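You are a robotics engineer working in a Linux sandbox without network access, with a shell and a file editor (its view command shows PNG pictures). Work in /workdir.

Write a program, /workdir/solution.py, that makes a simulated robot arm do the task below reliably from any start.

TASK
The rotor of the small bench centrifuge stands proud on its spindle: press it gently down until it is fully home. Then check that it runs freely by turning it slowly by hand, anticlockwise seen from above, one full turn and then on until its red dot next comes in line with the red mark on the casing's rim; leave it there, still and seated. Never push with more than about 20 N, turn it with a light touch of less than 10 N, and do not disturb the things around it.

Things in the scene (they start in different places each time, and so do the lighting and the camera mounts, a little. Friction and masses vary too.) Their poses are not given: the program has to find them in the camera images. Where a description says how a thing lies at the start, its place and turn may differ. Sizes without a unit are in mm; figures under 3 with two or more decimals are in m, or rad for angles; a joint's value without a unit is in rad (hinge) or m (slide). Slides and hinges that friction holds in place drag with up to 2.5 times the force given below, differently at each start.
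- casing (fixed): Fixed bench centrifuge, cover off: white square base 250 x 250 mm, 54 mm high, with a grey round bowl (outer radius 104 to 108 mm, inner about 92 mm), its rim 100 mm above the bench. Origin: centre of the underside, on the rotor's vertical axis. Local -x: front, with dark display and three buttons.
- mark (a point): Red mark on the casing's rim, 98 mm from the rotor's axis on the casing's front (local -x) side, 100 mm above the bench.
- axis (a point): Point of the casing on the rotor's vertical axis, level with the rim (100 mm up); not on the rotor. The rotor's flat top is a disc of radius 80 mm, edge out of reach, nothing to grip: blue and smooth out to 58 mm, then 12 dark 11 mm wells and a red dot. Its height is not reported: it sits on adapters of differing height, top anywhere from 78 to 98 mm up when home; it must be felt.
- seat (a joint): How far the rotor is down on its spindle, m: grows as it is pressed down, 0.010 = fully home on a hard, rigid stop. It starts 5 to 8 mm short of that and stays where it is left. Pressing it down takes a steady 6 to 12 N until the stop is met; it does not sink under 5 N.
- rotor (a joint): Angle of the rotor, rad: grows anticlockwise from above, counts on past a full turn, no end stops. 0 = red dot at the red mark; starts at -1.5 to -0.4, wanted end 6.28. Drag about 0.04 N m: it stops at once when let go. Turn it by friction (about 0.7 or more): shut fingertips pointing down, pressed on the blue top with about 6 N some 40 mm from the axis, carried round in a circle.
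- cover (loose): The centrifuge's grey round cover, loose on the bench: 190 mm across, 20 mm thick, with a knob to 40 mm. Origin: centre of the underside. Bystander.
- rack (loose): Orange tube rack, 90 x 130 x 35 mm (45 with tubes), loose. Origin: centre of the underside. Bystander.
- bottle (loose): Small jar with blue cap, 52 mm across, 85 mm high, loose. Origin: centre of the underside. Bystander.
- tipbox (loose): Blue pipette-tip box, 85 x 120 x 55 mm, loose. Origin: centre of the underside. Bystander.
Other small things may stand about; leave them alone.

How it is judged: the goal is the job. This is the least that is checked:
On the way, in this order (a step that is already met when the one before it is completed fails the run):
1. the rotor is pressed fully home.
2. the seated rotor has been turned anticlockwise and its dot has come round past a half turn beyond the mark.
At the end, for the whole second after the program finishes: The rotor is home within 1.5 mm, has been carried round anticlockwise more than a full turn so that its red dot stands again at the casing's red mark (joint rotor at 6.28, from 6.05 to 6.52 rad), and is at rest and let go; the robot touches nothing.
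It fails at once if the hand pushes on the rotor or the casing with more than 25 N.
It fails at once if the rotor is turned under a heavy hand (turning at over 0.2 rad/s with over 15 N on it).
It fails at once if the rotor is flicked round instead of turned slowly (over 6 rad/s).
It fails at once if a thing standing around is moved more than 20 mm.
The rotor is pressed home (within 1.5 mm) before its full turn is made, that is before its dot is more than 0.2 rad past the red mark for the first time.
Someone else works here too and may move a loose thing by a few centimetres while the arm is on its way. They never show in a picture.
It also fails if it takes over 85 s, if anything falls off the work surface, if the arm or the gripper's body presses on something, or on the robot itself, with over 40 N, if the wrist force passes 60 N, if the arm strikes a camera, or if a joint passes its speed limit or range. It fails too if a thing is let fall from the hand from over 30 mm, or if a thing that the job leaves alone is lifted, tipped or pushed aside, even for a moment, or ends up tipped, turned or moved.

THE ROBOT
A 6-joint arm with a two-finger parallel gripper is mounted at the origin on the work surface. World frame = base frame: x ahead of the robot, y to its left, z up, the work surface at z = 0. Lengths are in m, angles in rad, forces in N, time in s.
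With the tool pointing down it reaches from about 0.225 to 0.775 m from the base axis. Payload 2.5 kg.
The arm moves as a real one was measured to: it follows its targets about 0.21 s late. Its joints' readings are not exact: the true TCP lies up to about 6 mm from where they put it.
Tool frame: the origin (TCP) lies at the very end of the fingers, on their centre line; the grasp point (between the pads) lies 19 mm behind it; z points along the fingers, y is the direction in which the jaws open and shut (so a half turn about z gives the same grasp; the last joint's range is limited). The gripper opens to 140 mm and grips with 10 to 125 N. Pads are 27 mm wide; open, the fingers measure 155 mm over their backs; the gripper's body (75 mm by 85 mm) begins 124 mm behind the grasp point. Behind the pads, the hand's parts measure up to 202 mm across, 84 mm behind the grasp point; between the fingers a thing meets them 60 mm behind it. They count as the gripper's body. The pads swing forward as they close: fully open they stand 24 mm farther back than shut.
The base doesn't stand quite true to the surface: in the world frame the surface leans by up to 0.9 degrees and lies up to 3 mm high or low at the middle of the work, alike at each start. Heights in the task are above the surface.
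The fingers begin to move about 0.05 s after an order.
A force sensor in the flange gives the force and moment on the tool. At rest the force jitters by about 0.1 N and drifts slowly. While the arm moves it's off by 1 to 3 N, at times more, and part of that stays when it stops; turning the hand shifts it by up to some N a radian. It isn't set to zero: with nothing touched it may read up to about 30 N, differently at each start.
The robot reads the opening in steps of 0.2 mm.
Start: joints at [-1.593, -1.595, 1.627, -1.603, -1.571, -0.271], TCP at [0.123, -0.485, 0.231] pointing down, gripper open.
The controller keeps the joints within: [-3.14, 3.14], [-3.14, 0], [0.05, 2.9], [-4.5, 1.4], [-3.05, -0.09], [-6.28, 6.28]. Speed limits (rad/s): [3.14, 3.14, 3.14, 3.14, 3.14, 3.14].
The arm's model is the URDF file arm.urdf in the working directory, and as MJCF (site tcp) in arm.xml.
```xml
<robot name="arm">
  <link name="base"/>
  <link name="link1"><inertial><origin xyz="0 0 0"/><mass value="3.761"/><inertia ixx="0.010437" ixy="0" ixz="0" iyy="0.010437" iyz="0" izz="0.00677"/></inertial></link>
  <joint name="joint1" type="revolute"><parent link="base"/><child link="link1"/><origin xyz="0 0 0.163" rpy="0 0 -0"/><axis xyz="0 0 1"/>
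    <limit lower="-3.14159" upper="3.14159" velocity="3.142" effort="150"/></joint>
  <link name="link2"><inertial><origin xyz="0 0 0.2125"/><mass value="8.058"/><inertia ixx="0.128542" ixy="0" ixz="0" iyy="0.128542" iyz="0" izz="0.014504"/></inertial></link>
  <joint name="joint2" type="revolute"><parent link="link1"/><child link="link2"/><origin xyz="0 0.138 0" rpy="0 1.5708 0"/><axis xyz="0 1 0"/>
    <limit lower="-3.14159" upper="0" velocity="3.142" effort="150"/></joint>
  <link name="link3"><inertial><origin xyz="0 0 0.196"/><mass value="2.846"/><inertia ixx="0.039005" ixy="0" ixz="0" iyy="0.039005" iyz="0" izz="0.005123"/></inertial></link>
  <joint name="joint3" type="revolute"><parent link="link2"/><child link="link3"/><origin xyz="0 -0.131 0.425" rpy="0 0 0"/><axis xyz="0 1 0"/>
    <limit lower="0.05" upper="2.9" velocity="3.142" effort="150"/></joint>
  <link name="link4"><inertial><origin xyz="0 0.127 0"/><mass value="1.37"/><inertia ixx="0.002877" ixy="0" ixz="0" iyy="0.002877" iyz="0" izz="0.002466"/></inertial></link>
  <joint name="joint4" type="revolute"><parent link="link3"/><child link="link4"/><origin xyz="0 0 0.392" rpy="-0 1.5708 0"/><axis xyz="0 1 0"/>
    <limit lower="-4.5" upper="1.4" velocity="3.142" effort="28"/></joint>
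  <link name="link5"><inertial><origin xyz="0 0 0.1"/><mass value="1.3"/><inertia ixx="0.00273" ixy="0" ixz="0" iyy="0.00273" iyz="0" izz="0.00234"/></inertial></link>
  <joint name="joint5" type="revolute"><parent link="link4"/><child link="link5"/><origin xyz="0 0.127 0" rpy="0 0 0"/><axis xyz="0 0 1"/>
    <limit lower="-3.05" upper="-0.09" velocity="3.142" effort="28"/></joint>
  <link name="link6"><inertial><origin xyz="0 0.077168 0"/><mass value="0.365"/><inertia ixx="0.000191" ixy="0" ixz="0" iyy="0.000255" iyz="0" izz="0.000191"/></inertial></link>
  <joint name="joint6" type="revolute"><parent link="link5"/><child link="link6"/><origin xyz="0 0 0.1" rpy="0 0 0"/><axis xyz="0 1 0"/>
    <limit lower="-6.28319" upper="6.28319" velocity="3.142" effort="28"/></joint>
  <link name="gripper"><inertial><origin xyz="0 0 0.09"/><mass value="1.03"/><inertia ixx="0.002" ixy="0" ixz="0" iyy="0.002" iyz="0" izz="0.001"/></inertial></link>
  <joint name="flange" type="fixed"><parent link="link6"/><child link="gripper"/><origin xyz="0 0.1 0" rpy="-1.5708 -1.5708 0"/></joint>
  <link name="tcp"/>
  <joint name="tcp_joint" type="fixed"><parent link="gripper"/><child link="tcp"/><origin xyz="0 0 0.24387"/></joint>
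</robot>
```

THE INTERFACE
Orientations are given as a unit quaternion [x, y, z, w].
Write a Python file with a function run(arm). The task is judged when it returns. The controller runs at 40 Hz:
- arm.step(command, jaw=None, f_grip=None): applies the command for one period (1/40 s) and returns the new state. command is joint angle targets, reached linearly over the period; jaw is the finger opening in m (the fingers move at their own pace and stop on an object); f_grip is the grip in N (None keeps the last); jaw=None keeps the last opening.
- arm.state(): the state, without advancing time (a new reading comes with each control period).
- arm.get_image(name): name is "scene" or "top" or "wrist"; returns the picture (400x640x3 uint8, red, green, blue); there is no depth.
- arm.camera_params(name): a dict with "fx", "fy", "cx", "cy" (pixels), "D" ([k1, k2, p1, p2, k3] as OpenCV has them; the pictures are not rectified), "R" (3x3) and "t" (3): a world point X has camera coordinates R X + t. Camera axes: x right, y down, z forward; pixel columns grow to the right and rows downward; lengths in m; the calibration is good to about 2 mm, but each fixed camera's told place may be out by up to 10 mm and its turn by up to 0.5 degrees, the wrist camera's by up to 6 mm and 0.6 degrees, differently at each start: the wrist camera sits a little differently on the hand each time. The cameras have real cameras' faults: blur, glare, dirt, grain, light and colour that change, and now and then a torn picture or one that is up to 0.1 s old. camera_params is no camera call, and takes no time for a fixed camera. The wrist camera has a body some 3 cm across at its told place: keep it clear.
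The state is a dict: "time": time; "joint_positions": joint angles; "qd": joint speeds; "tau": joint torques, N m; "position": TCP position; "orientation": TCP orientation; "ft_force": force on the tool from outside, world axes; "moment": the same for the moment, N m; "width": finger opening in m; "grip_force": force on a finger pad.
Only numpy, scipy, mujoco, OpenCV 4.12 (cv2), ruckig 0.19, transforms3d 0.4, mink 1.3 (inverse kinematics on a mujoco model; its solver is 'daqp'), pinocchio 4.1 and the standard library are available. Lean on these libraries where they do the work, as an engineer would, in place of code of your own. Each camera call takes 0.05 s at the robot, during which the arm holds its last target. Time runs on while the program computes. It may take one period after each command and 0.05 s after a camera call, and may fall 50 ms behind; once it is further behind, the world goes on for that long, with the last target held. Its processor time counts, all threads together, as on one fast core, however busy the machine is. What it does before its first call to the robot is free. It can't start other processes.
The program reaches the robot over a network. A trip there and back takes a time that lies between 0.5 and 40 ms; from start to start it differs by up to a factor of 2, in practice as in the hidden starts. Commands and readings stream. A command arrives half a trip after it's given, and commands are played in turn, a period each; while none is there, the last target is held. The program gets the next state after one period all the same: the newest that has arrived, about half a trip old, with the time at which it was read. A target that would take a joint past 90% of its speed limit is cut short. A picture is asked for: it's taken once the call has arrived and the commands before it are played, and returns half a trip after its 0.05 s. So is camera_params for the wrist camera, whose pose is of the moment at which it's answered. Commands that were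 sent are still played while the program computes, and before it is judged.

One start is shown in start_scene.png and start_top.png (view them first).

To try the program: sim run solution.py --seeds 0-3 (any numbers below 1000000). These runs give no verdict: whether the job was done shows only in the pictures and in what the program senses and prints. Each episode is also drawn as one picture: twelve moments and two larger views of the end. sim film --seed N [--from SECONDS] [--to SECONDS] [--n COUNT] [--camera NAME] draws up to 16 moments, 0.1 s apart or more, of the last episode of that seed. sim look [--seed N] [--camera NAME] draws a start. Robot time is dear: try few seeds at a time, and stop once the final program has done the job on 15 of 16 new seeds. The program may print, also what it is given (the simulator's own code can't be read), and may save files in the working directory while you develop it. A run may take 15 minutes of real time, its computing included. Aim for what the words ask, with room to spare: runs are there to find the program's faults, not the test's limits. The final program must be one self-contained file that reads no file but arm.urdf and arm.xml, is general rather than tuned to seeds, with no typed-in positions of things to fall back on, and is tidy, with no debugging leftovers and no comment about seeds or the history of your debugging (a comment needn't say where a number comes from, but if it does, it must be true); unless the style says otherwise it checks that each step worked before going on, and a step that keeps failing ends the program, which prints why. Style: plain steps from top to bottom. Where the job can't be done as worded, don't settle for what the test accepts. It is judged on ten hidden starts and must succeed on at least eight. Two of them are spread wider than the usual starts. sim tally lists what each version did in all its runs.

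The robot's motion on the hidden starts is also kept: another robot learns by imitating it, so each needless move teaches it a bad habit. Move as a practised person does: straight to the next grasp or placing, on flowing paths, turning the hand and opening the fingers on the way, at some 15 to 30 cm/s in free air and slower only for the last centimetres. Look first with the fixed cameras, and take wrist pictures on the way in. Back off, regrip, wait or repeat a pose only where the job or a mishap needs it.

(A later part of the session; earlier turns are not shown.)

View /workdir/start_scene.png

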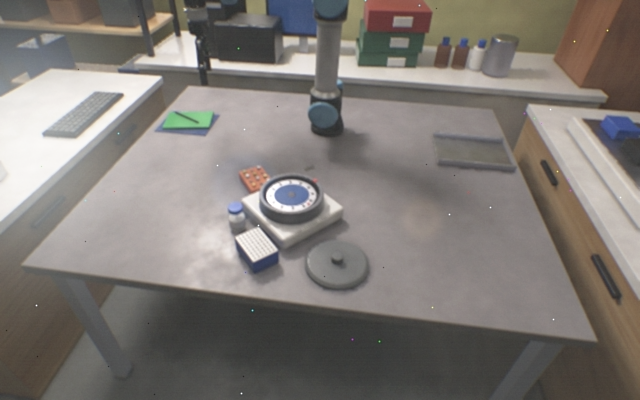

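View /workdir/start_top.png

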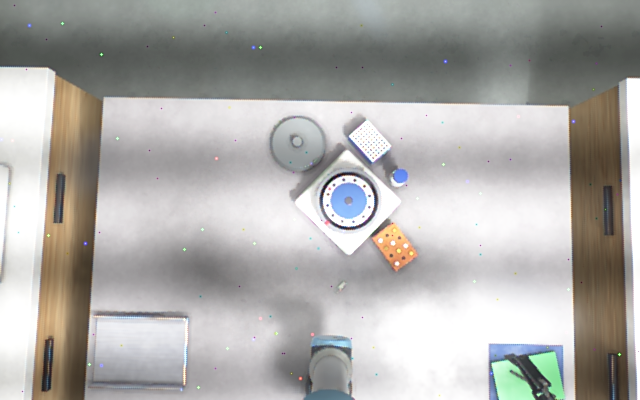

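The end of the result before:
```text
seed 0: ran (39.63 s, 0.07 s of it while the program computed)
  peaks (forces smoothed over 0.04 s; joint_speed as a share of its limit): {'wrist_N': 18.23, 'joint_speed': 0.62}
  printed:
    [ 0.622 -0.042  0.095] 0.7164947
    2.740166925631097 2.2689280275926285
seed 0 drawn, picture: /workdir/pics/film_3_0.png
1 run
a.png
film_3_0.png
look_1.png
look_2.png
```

```bash
cd /workdir; python -c "import matplotlib; print(matplotlib.__version__)"; cat > dev/pl.py <<'E'
import pickle,glob,cv2,numpy as np,sys
f=sorted(glob.glob('data/p1*'))[-1]
L,I=pickle.load(open(f,'rb'))
f0=[l for l in L if l[0]=='seek'][0][3]['ft_force']
for i,(tag,p,q,s) in enumerate(L):
    if i%(4 if tag in('press','ease','seek') else 12)==0: print(tag,'%.2f'%s['time'],np.round(p*1000,2),np.round((s['position']-p)*1000,2),np.round(s['ft_force']-f0,1),np.round(s['moment'],2),np.round(s['tau'][:4],1))
w=[i[1] for i in I if i[0]=='wrist'][1:]
w=[x[60:340,180:460] for x in w]
while len(w)%5: w.append(w[0]*0)
cv2.imwrite('pics/a.png',cv2.resize(np.vstack([np.hstack(w[i:i+5]) for i in range(0,len(w),5)])[...,::-1],None,fx=1.3,fy=1.3))
E
python dev/pl.py
```

View /workdir/pics/film_3_0.png

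View /workdir/pics/a.png

```text
app 0.28 [ 123.13 -484.61  231.2 ] [-0.    0.01 -0.01] [-4.9 16.2  0. ] [ 0.16 -0.01  0.05] [ -0.2 -22.6 -23.7  -2.6]
app 0.58 [ 126.77 -481.76  230.71] [-3.22 -2.53  0.43] [-5.6 16.6 -0.9] [0.14 0.   0.05] [  0.3 -22.9 -23.5  -2.6]
app 0.88 [ 145.57 -466.99  228.16] [-14.74 -11.6    1.98] [-5.9 15.8 -0.3] [0.13 0.03 0.05] [  1.2 -23.1 -23.1  -2.6]
app 1.18 [ 185.63 -435.53  222.72] [-30.5  -24.24   4.16] [-4.  15.4 -0.1] [0.13 0.01 0.05] [  1.8 -21.7 -23.2  -2.6]
app 1.48 [ 246.49 -387.73  214.46] [-45.69 -36.79   6.31] [-2.5 15.5  0.4] [ 0.11 -0.06  0.04] [  1.9 -19.2 -23.7  -2.6]
app 1.78 [ 322.88 -327.74  204.09] [-56.86 -46.4    7.89] [-2.8 14.3 -0.7] [ 0.09 -0.16  0.05] [  1.4 -16.8 -24.4  -2.6]
app 2.08 [ 406.47 -262.1   192.74] [-62.06 -51.16   8.66] [ 1.1 10.9 -0.2] [ 0.04 -0.27  0.06] [  0.2 -17.  -24.7  -2.6]
app 2.38 [ 487.62 -198.36  181.73] [-60.32 -49.98   8.61] [ 1.7  7.2 -1.3] [-0.04 -0.35  0.09] [ -1.1 -20.9 -24.6  -2.6]
app 2.68 [ 557.14 -143.77  172.29] [-51.71 -42.8    7.59] [ 2.2  4.9 -1.4] [-0.14 -0.39  0.1 ] [ -1.8 -27.2 -24.   -2.6]
app 2.98 [ 608.   -103.83  165.39] [-37.82 -31.09   5.61] [1.5 1.5 0.1] [-0.2  -0.38  0.11] [ -2.  -33.5 -23.2  -2.6]
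app 3.28 [637.12 -80.96 161.44] [-21.66 -17.63   3.16] [ 0.8  0.8 -0.5] [-0.25 -0.38  0.12] [ -1.9 -38.2 -22.6  -2.6]
app 3.58 [647.1  -73.12 160.08] [-7.55 -6.06  1.1 ] [-0.2 -0.  -0.4] [-0.29 -0.35  0.12] [ -1.5 -40.1 -22.5  -2.6]
hold 3.88 [647.71 -72.64 160.  ] [-0.83 -0.66  0.09] [-0.5 -0.4 -0.4] [-0.33 -0.31  0.12] [ -0.7 -40.2 -23.1  -2.6]
hold 4.18 [647.71 -72.64 160.  ] [-0.05 -0.04  0.  ] [-0.9 -0.2 -0.6] [-0.33 -0.3   0.12] [ -0.4 -39.9 -23.4  -2.6]
down 4.59 [647.71 -72.64 151.  ] [ 0.06 -0.02  7.32] [-0.3  0.  -0.4] [-0.33 -0.3   0.12] [ -0.4 -39.3 -22.6  -2.7]
down 4.89 [647.71 -72.64 139.  ] [ 0.03 -0.01  8.99] [-0.3 -0.  -0.3] [-0.32 -0.31  0.13] [ -0.4 -39.9 -23.3  -2.6]
down 5.19 [647.71 -72.64 127.  ] [ 0.03 -0.01  9.09] [-0.9 -0.9 -0. ] [-0.35 -0.3   0.12] [ -0.3 -40.1 -23.2  -2.6]
hold 5.49 [647.71 -72.64 120.  ] [ 0.05 -0.02  4.3 ] [-0.3 -0.4  0.1] [-0.33 -0.32  0.13] [ -0.3 -40.9 -23.8  -2.6]
hold 5.79 [647.71 -72.64 120.  ] [-0.01  0.01  0.29] [-0.3 -0.5  0.2] [-0.33 -0.31  0.12] [ -0.3 -40.4 -23.2  -2.6]
seek 6.00 [647.71 -72.64 119.8 ] [-0.   -0.    0.25] [0. 0. 0.] [-0.32 -0.31  0.13] [ -0.3 -40.2 -23.1  -2.6]
seek 6.10 [647.71 -72.64 119.  ] [ 0.01 -0.01  1.01] [-0.4  0.3  0. ] [-0.32 -0.31  0.12] [ -0.3 -40.1 -22.8  -2.6]
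seek 6.20 [647.71 -72.64 118.2 ] [ 0.01 -0.01  1.48] [-0.3  0.  -0. ] [-0.33 -0.32  0.14] [ -0.3 -40.1 -22.9  -2.6]
seek 6.30 [647.71 -72.64 117.4 ] [ 0.01 -0.    1.68] [-0.6 -0.2 -0.3] [-0.33 -0.32  0.13] [ -0.3 -40.2 -23.   -2.6]
seek 6.40 [647.71 -72.64 116.6 ] [-0.    0.01  1.76] [-0.4 -0.2 -0.4] [-0.33 -0.32  0.12] [ -0.4 -40.2 -23.   -2.6]
seek 6.50 [647.71 -72.64 115.8 ] [ 0.01 -0.    1.8 ] [-0.5  0.2 -0.1] [-0.32 -0.31  0.12] [ -0.3 -40.3 -23.   -2.6]
seek 6.60 [647.71 -72.64 115.  ] [ 0.01 -0.01  1.83] [-0.5 -0.2 -0. ] [-0.33 -0.31  0.13] [ -0.3 -40.3 -23.   -2.6]
seek 6.70 [647.71 -72.64 114.2 ] [-0.   -0.    1.81] [-0.2  0.2  0. ] [-0.32 -0.31  0.12] [ -0.4 -40.2 -23.   -2.6]
seek 6.80 [647.71 -72.64 113.4 ] [ 0.   -0.01  1.82] [-0.7  0.2  0. ] [-0.32 -0.31  0.12] [ -0.3 -40.3 -23.   -2.6]
seek 6.90 [647.71 -72.64 112.6 ] [ 0.   -0.    1.82] [-1.  -0.   0.5] [-0.32 -0.31  0.13] [ -0.3 -40.3 -23.   -2.6]
seek 7.00 [647.71 -72.64 111.8 ] [-0.    0.01  1.82] [-0.7  0.6 -0.1] [-0.31 -0.31  0.12] [ -0.3 -40.3 -23.   -2.6]
seek 7.10 [647.71 -72.64 111.  ] [-0.    0.    1.82] [-0.7  0.5 -0. ] [-0.32 -0.3   0.12] [ -0.3 -40.4 -23.   -2.6]
seek 7.20 [647.71 -72.64 110.2 ] [ 0.   -0.    1.82] [-0.6  0.5 -0.2] [-0.31 -0.32  0.12] [ -0.4 -40.3 -22.9  -2.6]
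seek 7.30 [647.71 -72.64 109.4 ] [-0.   -0.    1.82] [-0.4  0.1 -0.3] [-0.33 -0.31  0.13] [ -0.3 -40.3 -23.   -2.6]
seek 7.40 [647.71 -72.64 108.6 ] [0.01 0.   1.83] [-0.4 -0.1  0.1] [-0.33 -0.32  0.12] [ -0.4 -40.3 -22.9  -2.7]
seek 7.50 [647.71 -72.64 107.8 ] [0.   0.01 1.82] [-0.2 -0.2 -0.1] [-0.34 -0.32  0.13] [ -0.3 -40.4 -22.9  -2.6]
seek 7.60 [647.71 -72.64 107.  ] [0.01 0.   1.84] [-0.2  0.1 -0.3] [-0.32 -0.33  0.12] [ -0.3 -40.4 -22.9  -2.6]
seek 7.70 [647.71 -72.64 106.2 ] [ 0.01 -0.    1.83] [-0.2  0.2 -0.3] [-0.33 -0.33  0.14] [ -0.3 -40.4 -22.9  -2.6]
seek 7.80 [647.71 -72.64 105.4 ] [0.   0.   1.82] [ 0.1  0.6 -0.3] [-0.31 -0.32  0.13] [ -0.3 -40.3 -22.9  -2.6]
seek 7.90 [647.71 -72.64 104.6 ] [-0.    0.01  1.82] [-0.3  0.5 -0.2] [-0.32 -0.33  0.13] [ -0.4 -40.4 -22.9  -2.7]
seek 8.00 [647.71 -72.64 103.8 ] [ 0.   -0.    1.84] [-0.4  0.2 -0.1] [-0.33 -0.32  0.13] [ -0.3 -40.4 -22.9  -2.6]
seek 8.10 [647.71 -72.64 103.  ] [ 0.01 -0.    1.82] [0.1 0.6 0.2] [-0.31 -0.32  0.13] [ -0.3 -40.4 -22.8  -2.6]
seek 8.20 [647.71 -72.64 102.2 ] [-0.   -0.01  1.83] [-0.3  0.1 -0.1] [-0.33 -0.32  0.13] [ -0.4 -40.4 -22.8  -2.6]
seek 8.30 [647.71 -72.64 101.4 ] [0.   0.   1.82] [-0.1  0.  -0.1] [-0.33 -0.31  0.12] [ -0.3 -40.5 -22.8  -2.6]
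seek 8.40 [647.71 -72.64 100.6 ] [ 0.01 -0.    1.84] [-0.6 -0.3  0.2] [-0.33 -0.3   0.13] [ -0.4 -40.5 -22.8  -2.6]
seek 8.50 [647.71 -72.64  99.8 ] [-0.   -0.01  1.82] [-0.2  0.2  0. ] [-0.33 -0.31  0.13] [ -0.4 -40.5 -22.8  -2.6]
seek 8.60 [647.71 -72.64  99.  ] [ 0.01 -0.    1.83] [-0.4 -0.1 -0. ] [-0.33 -0.31  0.13] [ -0.4 -40.5 -22.8  -2.6]
seek 8.70 [647.71 -72.64  98.2 ] [ 0.01 -0.01  1.84] [-0.6  0.   1.2] [-0.28 -0.24  0.13] [ -0.4 -40.  -22.5  -2.6]
press 8.80 [647.71 -72.64  97.55] [0.08 0.02 1.96] [-2.5  0.8  6.3] [0.02 0.46 0.15] [ -0.7 -36.7 -20.9  -2.8]
press 8.90 [647.71 -72.64  97.35] [0.12 0.03 1.67] [-3.5  1.   7.1] [0.07 0.68 0.15] [ -0.8 -36.  -20.8  -2.9]
press 9.00 [647.71 -72.64  97.15] [0.11 0.04 1.33] [-3.3  0.8  7.2] [0.06 0.65 0.15] [ -0.8 -36.2 -20.8  -3. ]
press 9.10 [647.71 -72.64  96.95] [0.12 0.03 1.16] [-3.4  1.1  7. ] [0.05 0.63 0.14] [ -0.8 -36.3 -20.8  -2.9]
press 9.20 [647.71 -72.64  96.75] [0.11 0.03 1.08] [-3.2  0.7  6.8] [0.05 0.61 0.14] [ -0.8 -36.3 -20.8  -2.9]
press 9.30 [647.71 -72.64  96.55] [0.11 0.03 1.05] [-3.2  0.7  7. ] [0.05 0.61 0.14] [ -0.8 -36.3 -20.8  -2.9]
press 9.40 [647.71 -72.64  96.35] [0.12 0.03 1.05] [-2.9  0.8  6.9] [0.06 0.6  0.14] [ -0.8 -36.3 -20.8  -2.9]
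press 9.50 [647.71 -72.64  96.15] [0.12 0.03 1.04] [-3.4  0.8  6.7] [0.06 0.59 0.14] [ -0.8 -36.3 -20.8  -3. ]
press 9.60 [647.71 -72.64  95.95] [0.13 0.04 1.04] [-3.   0.7  7.1] [0.05 0.6  0.14] [ -0.8 -36.3 -20.8  -2.9]
press 9.70 [647.71 -72.64  95.75] [0.13 0.05 1.04] [-3.2  0.6  7. ] [0.06 0.59 0.14] [ -0.8 -36.4 -20.8  -2.9]
press 9.80 [647.71 -72.64  95.55] [0.13 0.04 1.04] [-3.1  0.9  6.7] [0.05 0.58 0.13] [ -0.8 -36.3 -20.7  -2.9]
press 9.90 [647.71 -72.64  95.35] [0.13 0.04 1.04] [-3.2  0.9  6.8] [0.05 0.59 0.14] [ -0.8 -36.3 -20.7  -2.9]
press 10.00 [647.71 -72.64  95.15] [0.13 0.04 1.04] [-2.9  0.5  7. ] [0.04 0.58 0.14] [ -0.8 -36.4 -20.8  -2.9]
press 10.10 [647.71 -72.64  94.95] [0.12 0.04 1.04] [-3.1  0.5  7.2] [0.06 0.58 0.14] [ -0.8 -36.4 -20.7  -2.9]
press 10.20 [647.71 -72.64  94.75] [0.14 0.04 1.04] [-3.   0.6  7. ] [0.06 0.57 0.14] [ -0.8 -36.4 -20.7  -2.9]
press 10.30 [647.71 -72.64  94.55] [0.13 0.04 1.04] [-2.9  0.5  7.2] [0.06 0.57 0.15] [ -0.9 -36.4 -20.7  -2.9]
press 10.40 [647.71 -72.64  94.35] [0.14 0.03 1.04] [-3.1  0.8  7. ] [0.07 0.57 0.14] [ -0.9 -36.3 -20.7  -2.9]
press 10.50 [647.71 -72.64  94.15] [0.14 0.04 1.04] [-2.8  1.   7.2] [0.07 0.56 0.14] [ -0.8 -36.3 -20.7  -2.9]
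press 10.60 [647.71 -72.64  93.95] [0.13 0.05 1.04] [-2.5  1.   7.4] [0.07 0.56 0.14] [ -0.9 -36.4 -20.7  -2.9]
press 10.70 [647.71 -72.64  93.75] [0.13 0.04 1.03] [-2.5  0.9  7. ] [0.07 0.55 0.14] [ -0.9 -36.4 -20.7  -2.9]
press 10.80 [647.71 -72.64  93.55] [0.14 0.04 1.05] [-3.   0.9  6.9] [0.07 0.55 0.14] [ -0.8 -36.4 -20.7  -2.9]
press 10.90 [647.71 -72.64  93.35] [0.14 0.04 1.04] [-2.7  1.1  7.3] [0.07 0.55 0.14] [ -0.9 -36.4 -20.7  -2.9]
press 11.00 [647.71 -72.64  93.15] [0.14 0.04 1.05] [-2.5  1.1  6.7] [0.08 0.54 0.14] [ -0.9 -36.4 -20.7  -2.9]
press 11.10 [647.71 -72.64  92.95] [0.15 0.04 1.05] [-2.9  0.6  7. ] [0.08 0.54 0.14] [ -0.8 -36.4 -20.7  -2.9]
press 11.20 [647.71 -72.64  92.75] [0.14 0.05 1.04] [-2.9  1.   6.8] [0.08 0.54 0.14] [ -0.9 -36.4 -20.7  -2.8]
press 11.30 [647.71 -72.64  92.55] [0.14 0.04 1.04] [-3.   0.9  6.9] [0.09 0.55 0.15] [ -0.9 -36.4 -20.7  -2.9]
press 11.40 [647.71 -72.64  92.35] [0.15 0.04 1.05] [-3.2  0.8  7.1] [0.08 0.54 0.14] [ -0.9 -36.4 -20.7  -2.8]
press 11.50 [647.71 -72.64  92.15] [0.15 0.04 1.04] [-3.2  1.2  6.4] [0.08 0.54 0.14] [ -0.9 -36.4 -20.7  -2.9]
press 11.60 [647.71 -72.64  91.95] [0.16 0.05 1.08] [-3.6  1.2  7.9] [0.15 0.68 0.13] [ -1.  -35.7 -20.3  -2.9]
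press 11.70 [647.71 -72.64  91.75] [0.18 0.05 1.18] [-3.9  1.3  8.9] [0.22 0.86 0.14] [ -1.  -34.9 -19.9  -3. ]
press 11.80 [647.71 -72.64  91.55] [0.2  0.06 1.3 ] [-4.   1.6 10.7] [0.28 1.05 0.14] [ -1.1 -34.1 -19.6  -3. ]
press 11.90 [647.71 -72.64  91.35] [0.22 0.07 1.4 ] [-4.4  1.6 11.6] [0.37 1.19 0.15] [ -1.3 -33.4 -19.2  -3.1]
press 12.00 [647.71 -72.64  91.15] [0.26 0.08 1.51] [-4.8  2.  13.1] [0.46 1.33 0.15] [ -1.4 -32.7 -18.8  -3.1]
press 12.10 [647.71 -72.64  90.95] [0.29 0.1  1.63] [-5.3  2.  14. ] [0.56 1.45 0.14] [ -1.5 -31.9 -18.5  -3.1]
hold 12.20 [647.71 -72.64  90.9 ] [0.33 0.11 1.57] [-5.3  2.5 15.6] [0.65 1.58 0.15] [ -1.6 -31.2 -18.   -3.1]
hold 12.50 [647.71 -72.64  90.9 ] [0.38 0.15 1.46] [-5.7  2.8 17.1] [0.77 1.73 0.16] [ -1.8 -30.3 -17.6  -3.2]
hold 12.80 [647.71 -72.64  90.9 ] [0.38 0.15 1.46] [-6.   3.  17.1] [0.77 1.75 0.16] [ -1.8 -30.3 -17.6  -3.2]
ease 13.01 [647.71 -72.64  90.91] [0.39 0.15 1.45] [-5.7  2.7 17. ] [0.77 1.75 0.15] [ -1.8 -30.2 -17.6  -3.2]
ease 13.11 [647.71 -72.64  90.96] [0.38 0.16 1.38] [-5.8  3.  16.7] [0.76 1.74 0.15] [ -1.8 -30.3 -17.6  -3.2]
ease 13.21 [647.71 -72.64  91.01] [0.37 0.15 1.35] [-5.8  2.8 16.8] [0.76 1.72 0.16] [ -1.8 -30.4 -17.7  -3.2]
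ease 13.31 [647.71 -72.64  91.06] [0.38 0.16 1.33] [-5.7  2.8 16.4] [0.75 1.67 0.16] [ -1.8 -30.6 -17.7  -3.2]
ease 13.41 [647.71 -72.64  91.11] [0.37 0.15 1.3 ] [-5.8  2.4 16. ] [0.73 1.65 0.15] [ -1.8 -30.7 -17.8  -3.1]
ease 13.51 [647.71 -72.64  91.16] [0.37 0.15 1.28] [-5.6  2.7 15.9] [0.72 1.6  0.16] [ -1.7 -30.9 -17.9  -3.2]
ease 13.61 [647.71 -72.64  91.21] [0.36 0.16 1.23] [-5.4  2.9 15.7] [0.71 1.54 0.16] [ -1.7 -31.1 -18.   -3.1]
ease 13.71 [647.71 -72.64  91.26] [0.36 0.15 1.22] [-5.3  2.5 15.4] [0.69 1.49 0.15] [ -1.7 -31.3 -18.1  -3.1]
ease 13.81 [647.71 -72.64  91.31] [0.36 0.15 1.18] [-5.6  2.6 14.8] [0.67 1.46 0.16] [ -1.7 -31.5 -18.1  -3.1]
ease 13.91 [647.71 -72.64  91.36] [0.36 0.15 1.16] [-5.1  2.6 14.8] [0.65 1.41 0.15] [ -1.7 -31.7 -18.2  -3.1]
ease 14.01 [647.71 -72.64  91.41] [0.35 0.15 1.14] [-5.2  2.6 14.2] [0.64 1.35 0.16] [ -1.7 -31.9 -18.3  -3.1]
ease 14.11 [647.71 -72.64  91.46] [0.35 0.16 1.11] [-5.   2.6 14. ] [0.62 1.31 0.16] [ -1.7 -32.1 -18.5  -3. ]
ease 14.21 [647.71 -72.64  91.51] [0.33 0.15 1.08] [-4.8  2.4 13.9] [0.61 1.27 0.15] [ -1.6 -32.3 -18.5  -3. ]
ease 14.31 [647.71 -72.64  91.56] [0.33 0.14 1.05] [-4.6  2.3 13.2] [0.58 1.22 0.16] [ -1.6 -32.5 -18.6  -3. ]
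ease 14.41 [647.71 -72.64  91.61] [0.32 0.15 1.02] [-4.8  2.5 12.9] [0.57 1.18 0.16] [ -1.6 -32.7 -18.7  -3. ]
ease 14.51 [647.71 -72.64  91.66] [0.33 0.16 1.  ] [-4.4  2.6 12.7] [0.55 1.12 0.16] [ -1.6 -32.9 -18.8  -2.9]
ease 14.61 [647.71 -72.64  91.71] [0.32 0.14 0.98] [-4.4  2.2 12.3] [0.53 1.08 0.16] [ -1.5 -33.1 -18.9  -3. ]
ease 14.71 [647.71 -72.64  91.76] [0.32 0.14 0.95] [-4.   2.2 11.9] [0.52 1.03 0.15] [ -1.5 -33.3 -19.   -2.9]
ease 14.81 [647.71 -72.64  91.81] [0.31 0.14 0.92] [-3.8  2.3 11.6] [0.51 0.98 0.16] [ -1.5 -33.5 -19.1  -3. ]
ease 14.91 [647.71 -72.64  91.86] [0.3  0.15 0.89] [-4.1  2.3 11.1] [0.49 0.94 0.16] [ -1.5 -33.7 -19.2  -2.9]
ease 15.01 [647.71 -72.64  91.91] [0.3  0.15 0.87] [-4.1  2.1 11. ] [0.47 0.9  0.17] [ -1.5 -33.9 -19.3  -2.9]
ease 15.11 [647.71 -72.64  91.96] [0.3  0.13 0.84] [-3.4  2.2 10.2] [0.45 0.85 0.16] [ -1.5 -34.  -19.3  -2.9]
ease 15.21 [647.71 -72.64  92.01] [0.29 0.15 0.8 ] [-3.7  1.9  9.9] [0.43 0.81 0.16] [ -1.5 -34.3 -19.5  -2.9]
ease 15.31 [647.71 -72.64  92.06] [0.29 0.14 0.79] [-3.6  2.   9.8] [0.42 0.76 0.17] [ -1.4 -34.4 -19.5  -2.9]
ease 15.41 [647.71 -72.64  92.11] [0.28 0.14 0.77] [-3.3  1.7  9.8] [0.4  0.72 0.16] [ -1.4 -34.7 -19.6  -2.8]
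ease 15.51 [647.71 -72.64  92.16] [0.28 0.14 0.74] [-3.3  1.7  9. ] [0.39 0.67 0.17] [ -1.4 -34.8 -19.7  -2.8]
ease 15.61 [647.71 -72.64  92.21] [0.28 0.14 0.71] [-3.4  1.6  8.7] [0.37 0.62 0.17] [ -1.4 -35.  -19.8  -2.8]
ease 15.71 [647.71 -72.64  92.26] [0.27 0.15 0.68] [-2.9  2.   8.7] [0.36 0.57 0.16] [ -1.4 -35.3 -19.9  -2.8]
ease 15.81 [647.71 -72.64  92.31] [0.26 0.14 0.65] [-2.9  1.3  8.2] [0.34 0.53 0.17] [ -1.4 -35.4 -20.   -2.8]
ease 15.91 [647.71 -72.64  92.36] [0.25 0.14 0.62] [-2.9  2.1  7.7] [0.34 0.49 0.17] [ -1.4 -35.6 -20.1  -2.8]
ease 16.01 [647.71 -72.64  92.41] [0.25 0.14 0.6 ] [-2.6  1.8  7.5] [0.31 0.44 0.16] [ -1.3 -35.8 -20.2  -2.7]
ease 16.11 [647.71 -72.64  92.46] [0.25 0.14 0.57] [-2.6  1.5  6.9] [0.3  0.39 0.17] [ -1.3 -36.  -20.3  -2.7]
hold 16.21 [647.71 -72.64  92.46] [0.24 0.14 0.59] [-2.6  1.6  6.7] [0.28 0.34 0.17] [ -1.3 -36.3 -20.4  -2.7]
hold 16.51 [647.71 -72.64  92.46] [0.23 0.13 0.62] [-2.4  1.7  6.4] [0.27 0.3  0.17] [ -1.3 -36.4 -20.5  -2.7]
turn 16.81 [648.   -72.4   92.48] [-0.04 -0.09  0.6 ] [-2.8  1.9  6.4] [0.24 0.33 0.17] [ -1.2 -36.4 -20.5  -2.7]
turn 17.11 [649.6  -70.95  92.51] [-1.27 -1.2   0.53] [-4.9  0.5  7.8] [-0.15  1.17  0.2 ] [ -0.2 -36.  -21.2  -3.3]
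turn 17.41 [652.4  -68.    92.56] [-2.19 -2.35  0.51] [-4.8 -0.1  6.7] [-0.21  1.23  0.2 ] [ -0.2 -36.3 -21.2  -3.4]
turn 17.71 [655.29 -64.18  92.58] [-2.24 -3.    0.53] [-5.9 -0.5  6.8] [-0.29  1.28  0.19] [ -0.1 -36.6 -21.1  -3.4]
turn 18.12 [657.7  -60.03  92.62] [-1.39 -2.69  0.56] [-4.3 -0.8  7.3] [-0.55  1.13  0.2 ] [  0.6 -36.7 -20.9  -3.1]
turn 18.42 [659.61 -55.63  92.66] [-1.38 -3.62  0.59] [-4.4 -1.7  7. ] [-0.73  0.96  0.2 ] [  0.7 -37.1 -20.7  -3. ]
turn 18.72 [660.97 -51.03  92.7 ] [-0.94 -3.88  0.61] [-3.7 -1.9  6.8] [-0.88  0.77  0.2 ] [  0.9 -37.3 -20.5  -2.8]
turn 19.02 [661.77 -46.3   92.72] [-0.43 -4.05  0.65] [-2.7 -3.   6.2] [-1.01  0.54  0.2 ] [  1.1 -37.5 -20.3  -2.5]
turn 19.43 [662.   -41.51  92.72] [ 0.19 -2.86  0.71] [-2.3 -2.4  6.3] [-1.09  0.27  0.2 ] [  1.1 -37.6 -20.   -2.3]
turn 19.73 [661.65 -36.72  92.73] [ 0.61 -4.06  0.73] [-1.2 -2.6  6.7] [-1.11  0.02  0.19] [  1.2 -37.7 -19.8  -2.1]
turn 20.03 [660.73 -32.01  92.74] [ 1.13 -4.07  0.75] [-0.4 -2.6  5.9] [-1.1  -0.27  0.19] [  1.1 -37.7 -19.5  -1.8]
turn 20.33 [659.26 -27.45  92.73] [ 1.65 -3.93  0.79] [ 0.5 -2.5  5.7] [-1.04 -0.55  0.18] [  1.  -37.6 -19.2  -1.6]
turn 20.74 [657.25 -23.09  92.71] [ 1.55 -2.28  0.84] [ 1.1 -1.8  5. ] [-0.84 -0.88  0.18] [  0.2 -37.1 -19.3  -1.4]
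turn 21.04 [654.73 -19.01  92.69] [ 2.56 -3.29  0.86] [ 1.7 -1.6  5.5] [-0.75 -1.11  0.16] [  0.5 -37.3 -18.7  -1.2]
turn 21.34 [651.74 -15.26  92.67] [ 3.06 -3.07  0.88] [ 2.6 -1.   5.5] [-0.57 -1.33  0.16] [ -0.  -37.1 -18.6  -1. ]
turn 21.64 [648.33 -11.89  92.64] [ 3.44 -2.69  0.9 ] [3.2 0.1 4.7] [-0.36 -1.52  0.16] [ -0.4 -36.8 -18.5  -0.9]
turn 21.94 [644.53  -8.95  92.61] [ 3.79 -2.24  0.92] [3.9 0.8 5.6] [-0.11 -1.69  0.15] [ -0.8 -36.4 -18.2  -0.8]
turn 22.35 [640.42  -6.49  92.59] [ 3.91 -1.59  0.93] [4.2 2.1 5. ] [ 0.22 -1.9   0.15] [ -1.4 -36.1 -17.9  -0.7]
turn 22.65 [636.03  -4.54  92.56] [ 4.37 -1.12  0.97] [4.6 2.5 5.3] [ 0.68 -2.08  0.15] [ -2.3 -35.5 -17.9  -0.5]
turn 22.95 [631.45  -3.13  92.52] [ 4.53 -0.6   0.97] [4.5 3.9 5.5] [ 0.9  -2.05  0.15] [ -2.7 -35.  -17.9  -0.6]
turn 23.25 [626.73  -2.28  92.51] [ 4.63 -0.1   0.96] [4.4 4.1 5.7] [ 1.07 -1.95  0.17] [ -3.  -34.4 -17.9  -0.7]
turn 23.66 [621.94  -2.    92.51] [4.28 0.47 0.94] [3.9 4.3 5.6] [ 1.23 -1.87  0.17] [ -3.3 -33.9 -17.8  -0.8]
turn 23.96 [617.15  -2.3   92.5 ] [4.58 0.92 0.91] [4.5 5.4 5.7] [ 1.41 -1.74  0.17] [ -3.6 -33.3 -18.1  -1. ]
turn 24.26 [612.43  -3.16  92.5 ] [4.5  1.44 0.89] [4.1 5.5 5.9] [ 1.59 -1.6   0.19] [ -3.9 -32.7 -18.2  -1.1]
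turn 24.56 [607.85  -4.59  92.51] [4.34 1.94 0.85] [2.6 6.5 6.7] [ 1.79 -1.4   0.18] [ -4.2 -32.2 -18.5  -1.3]
turn 24.97 [603.47  -6.55  92.53] [3.56 2.23 0.8 ] [1.8 7.1 6.8] [ 1.97 -1.16  0.18] [ -4.5 -31.8 -18.5  -1.6]
turn 25.27 [599.36  -9.02  92.55] [3.76 2.87 0.73] [1.3 6.7 6.4] [ 2.11 -0.9   0.19] [ -4.7 -31.2 -19.1  -1.9]
turn 25.57 [595.58 -11.97  92.58] [3.44 3.29 0.68] [0.6 7.2 6.5] [ 2.22 -0.58  0.19] [ -4.9 -30.8 -19.5  -2.3]
turn 25.87 [592.17 -15.35  92.63] [3.02 3.66 0.59] [-0.9  7.9  7.4] [ 2.31 -0.2   0.2 ] [ -5.  -30.4 -19.9  -2.6]
turn 26.27 [589.2  -19.11  92.68] [1.96 3.29 0.5 ] [-2.4  7.4  7. ] [2.24 0.21 0.2 ] [ -5.  -30.2 -20.3  -3. ]
turn 26.57 [586.69 -23.2   92.72] [2.01 4.07 0.43] [-2.8  7.   7.1] [2.07 0.5  0.19] [ -4.5 -30.  -20.8  -3.3]
turn 26.88 [584.7  -27.56  92.75] [1.58 4.15 0.37] [-3.5  5.9  6.6] [1.69 0.62 0.19] [ -3.7 -30.  -21.1  -3.4]
turn 27.18 [583.24 -32.13  92.75] [1.19 4.11 0.38] [-2.6  4.9  5.7] [1.26 0.44 0.17] [ -2.9 -30.3 -21.1  -3.2]
turn 27.58 [582.33 -36.84  92.71] [0.63 2.79 0.39] [-1.   3.6  4.6] [ 0.74 -0.11  0.16] [ -2.  -30.9 -20.9  -2.7]
turn 27.88 [582.   -41.63  92.65] [0.54 3.94 0.43] [-0.4  3.5  3.5] [ 0.74 -0.44  0.15] [ -2.2 -31.1 -20.7  -2.4]
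turn 28.18 [582.25 -46.42  92.56] [0.25 4.02 0.48] [0.9 3.4 3.1] [ 0.76 -0.86  0.15] [ -2.2 -31.3 -20.3  -2.1]
turn 28.48 [583.06 -51.15  92.47] [-0.09  4.03  0.53] [1.5 3.7 3.6] [ 0.9  -1.04  0.16] [ -2.5 -31.2 -20.   -1.9]
turn 28.89 [584.44 -55.74  92.39] [-0.04  2.54  0.55] [1.8 4.3 4.2] [ 1.09 -1.1   0.16] [ -2.4 -31.3 -19.6  -1.8]
turn 29.19 [586.35 -60.14  92.33] [-0.83  3.81  0.57] [1.  4.4 4.7] [ 1.29 -0.98  0.17] [ -3.3 -30.9 -19.9  -2. ]
turn 29.49 [588.78 -64.28  92.29] [-1.27  3.81  0.56] [0.9 5.9 4.9] [ 1.48 -0.9   0.17] [ -3.5 -31.  -19.9  -2.1]
turn 29.79 [591.68 -68.1   92.24] [-1.66  3.66  0.57] [0.3 6.8 5. ] [ 1.67 -0.77  0.16] [ -3.8 -31.1 -20.   -2.3]
turn 30.09 [595.03 -71.54  92.22] [-2.02  3.46  0.55] [0.2 6.3 5.8] [ 1.84 -0.61  0.18] [ -4.1 -31.3 -20.1  -2.4]
turn 30.50 [598.76 -74.55  92.22] [-2.21  3.04  0.53] [-0.2  7.1  6.1] [ 2.   -0.4   0.17] [ -4.4 -31.4 -20.4  -2.6]
turn 30.80 [602.82 -77.1   92.23] [-2.68  2.88  0.5 ] [-1.3  7.2  6.3] [ 2.06 -0.18  0.17] [ -4.4 -31.8 -20.6  -2.9]
turn 31.10 [607.16 -79.15  92.25] [-2.97  2.55  0.47] [-2.1  7.2  7.2] [2.14 0.06 0.17] [ -4.6 -32.2 -20.8  -3.1]
turn 31.40 [611.71 -80.66  92.28] [-3.23  2.15  0.45] [-2.7  7.2  6.8] [2.15 0.31 0.18] [ -4.5 -32.6 -21.1  -3.3]
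turn 31.81 [616.42 -81.61  92.31] [-3.08  1.62  0.4 ] [-3.6  7.3  7.6] [2.08 0.6  0.18] [ -4.4 -32.8 -21.5  -3.6]
turn 32.11 [621.2  -81.99  92.35] [-3.55  1.18  0.39] [-4.   6.6  6.9] [1.87 0.81 0.18] [ -4.  -33.4 -21.5  -3.7]
turn 32.41 [625.99 -81.8   92.39] [-3.64  0.66  0.38] [-4.7  6.4  7.3] [1.67 1.   0.18] [ -3.6 -34.  -21.7  -3.8]
turn 32.71 [630.73 -81.04  92.43] [-3.66  0.1   0.37] [-5.1  5.   7.1] [1.41 1.18 0.18] [ -3.1 -34.4 -21.7  -3.9]
turn 33.12 [635.34 -79.71  92.48] [-3.06 -0.32  0.38] [-5.5  4.6  7.6] [1.15 1.33 0.19] [ -2.6 -34.7 -22.   -3.9]
turn 33.42 [639.76 -77.84  92.53] [-3.46 -0.97  0.37] [-5.5  3.2  7.1] [0.88 1.37 0.18] [ -2.1 -35.3 -21.8  -3.9]
turn 33.72 [643.92 -75.46  92.56] [-3.32 -1.48  0.39] [-5.4  2.8  6.8] [0.63 1.42 0.19] [ -1.7 -35.7 -21.8  -3.8]
turn 34.02 [647.77 -72.6   92.6 ] [-3.09 -1.97  0.39] [-6.3  1.7  7.5] [0.36 1.45 0.19] [ -1.2 -36.1 -21.7  -3.8]
turn 34.42 [651.24 -69.29  92.64] [-2.15 -1.9   0.42] [-5.5  0.3  6.8] [0.05 1.41 0.2 ] [ -0.5 -36.3 -21.7  -3.6]
turn 34.73 [654.3  -65.59  92.68] [-2.42 -2.8   0.43] [-5.3  0.5  7.2] [-0.13  1.38  0.19] [ -0.3 -36.8 -21.5  -3.6]
turn 35.02 [656.89 -61.56  92.71] [-2.06 -3.21  0.47] [-4.7 -0.3  6.1] [-0.37  1.23  0.19] [  0.1 -37.1 -21.3  -3.4]
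turn 35.33 [658.98 -57.24  92.73] [-1.61 -3.55  0.52] [-4.6 -1.4  6.7] [-0.63  1.03  0.19] [  0.5 -37.3 -21.   -3.1]
turn 35.73 [660.54 -52.7   92.75] [-0.71 -2.67  0.58] [-3.8 -1.9  6.9] [-0.82  0.84  0.19] [  0.7 -37.5 -20.7  -2.9]
turn 36.03 [661.55 -48.01  92.77] [-0.62 -3.89  0.6 ] [-3.3 -2.2  6.9] [-0.96  0.64  0.2 ] [  1.  -37.6 -20.5  -2.7]
hold 36.33 [661.55 -48.01  92.77] [ 0.08 -0.81  0.63] [-2.6 -2.1  6.3] [-0.98  0.52  0.2 ] [  0.9 -37.7 -20.4  -2.6]
up 36.74 [661.55 -48.01  92.92] [ 0.14 -0.49  0.48] [-3.  -2.2  6.1] [-1.03  0.53  0.2 ] [  1.1 -37.7 -20.4  -2.6]
up 37.04 [661.55 -48.01  95.77] [ 0.09 -0.25 -1.92] [-0.7 -1.4  1. ] [-0.66 -0.2   0.12] [  0.3 -40.8 -22.2  -2.4]
up 37.34 [661.55 -48.01 101.52] [-0.01  0.01 -4.27] [-0.2 -0.2 -0.3] [-0.33 -0.32  0.13] [ -0.3 -41.9 -22.9  -2.6]
up 37.64 [661.55 -48.01 107.52] [ 0.   -0.01 -4.53] [-0.6 -0.4 -0.8] [-0.33 -0.32  0.13] [ -0.4 -41.6 -22.9  -2.6]
hold 37.94 [661.55 -48.01 107.52] [ 0.02 -0.   -0.45] [-0.6  0.1 -0. ] [-0.33 -0.31  0.13] [ -0.4 -41.4 -22.7  -2.6]
Traceback (most recent call last):
  File "<string>", line 1, in <module>
    import matplotlib; print(matplotlib.__version__)
    ^^^^^^^^^^^^^^^^^
ModuleNotFoundError: No module named 'matplotlib'
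```

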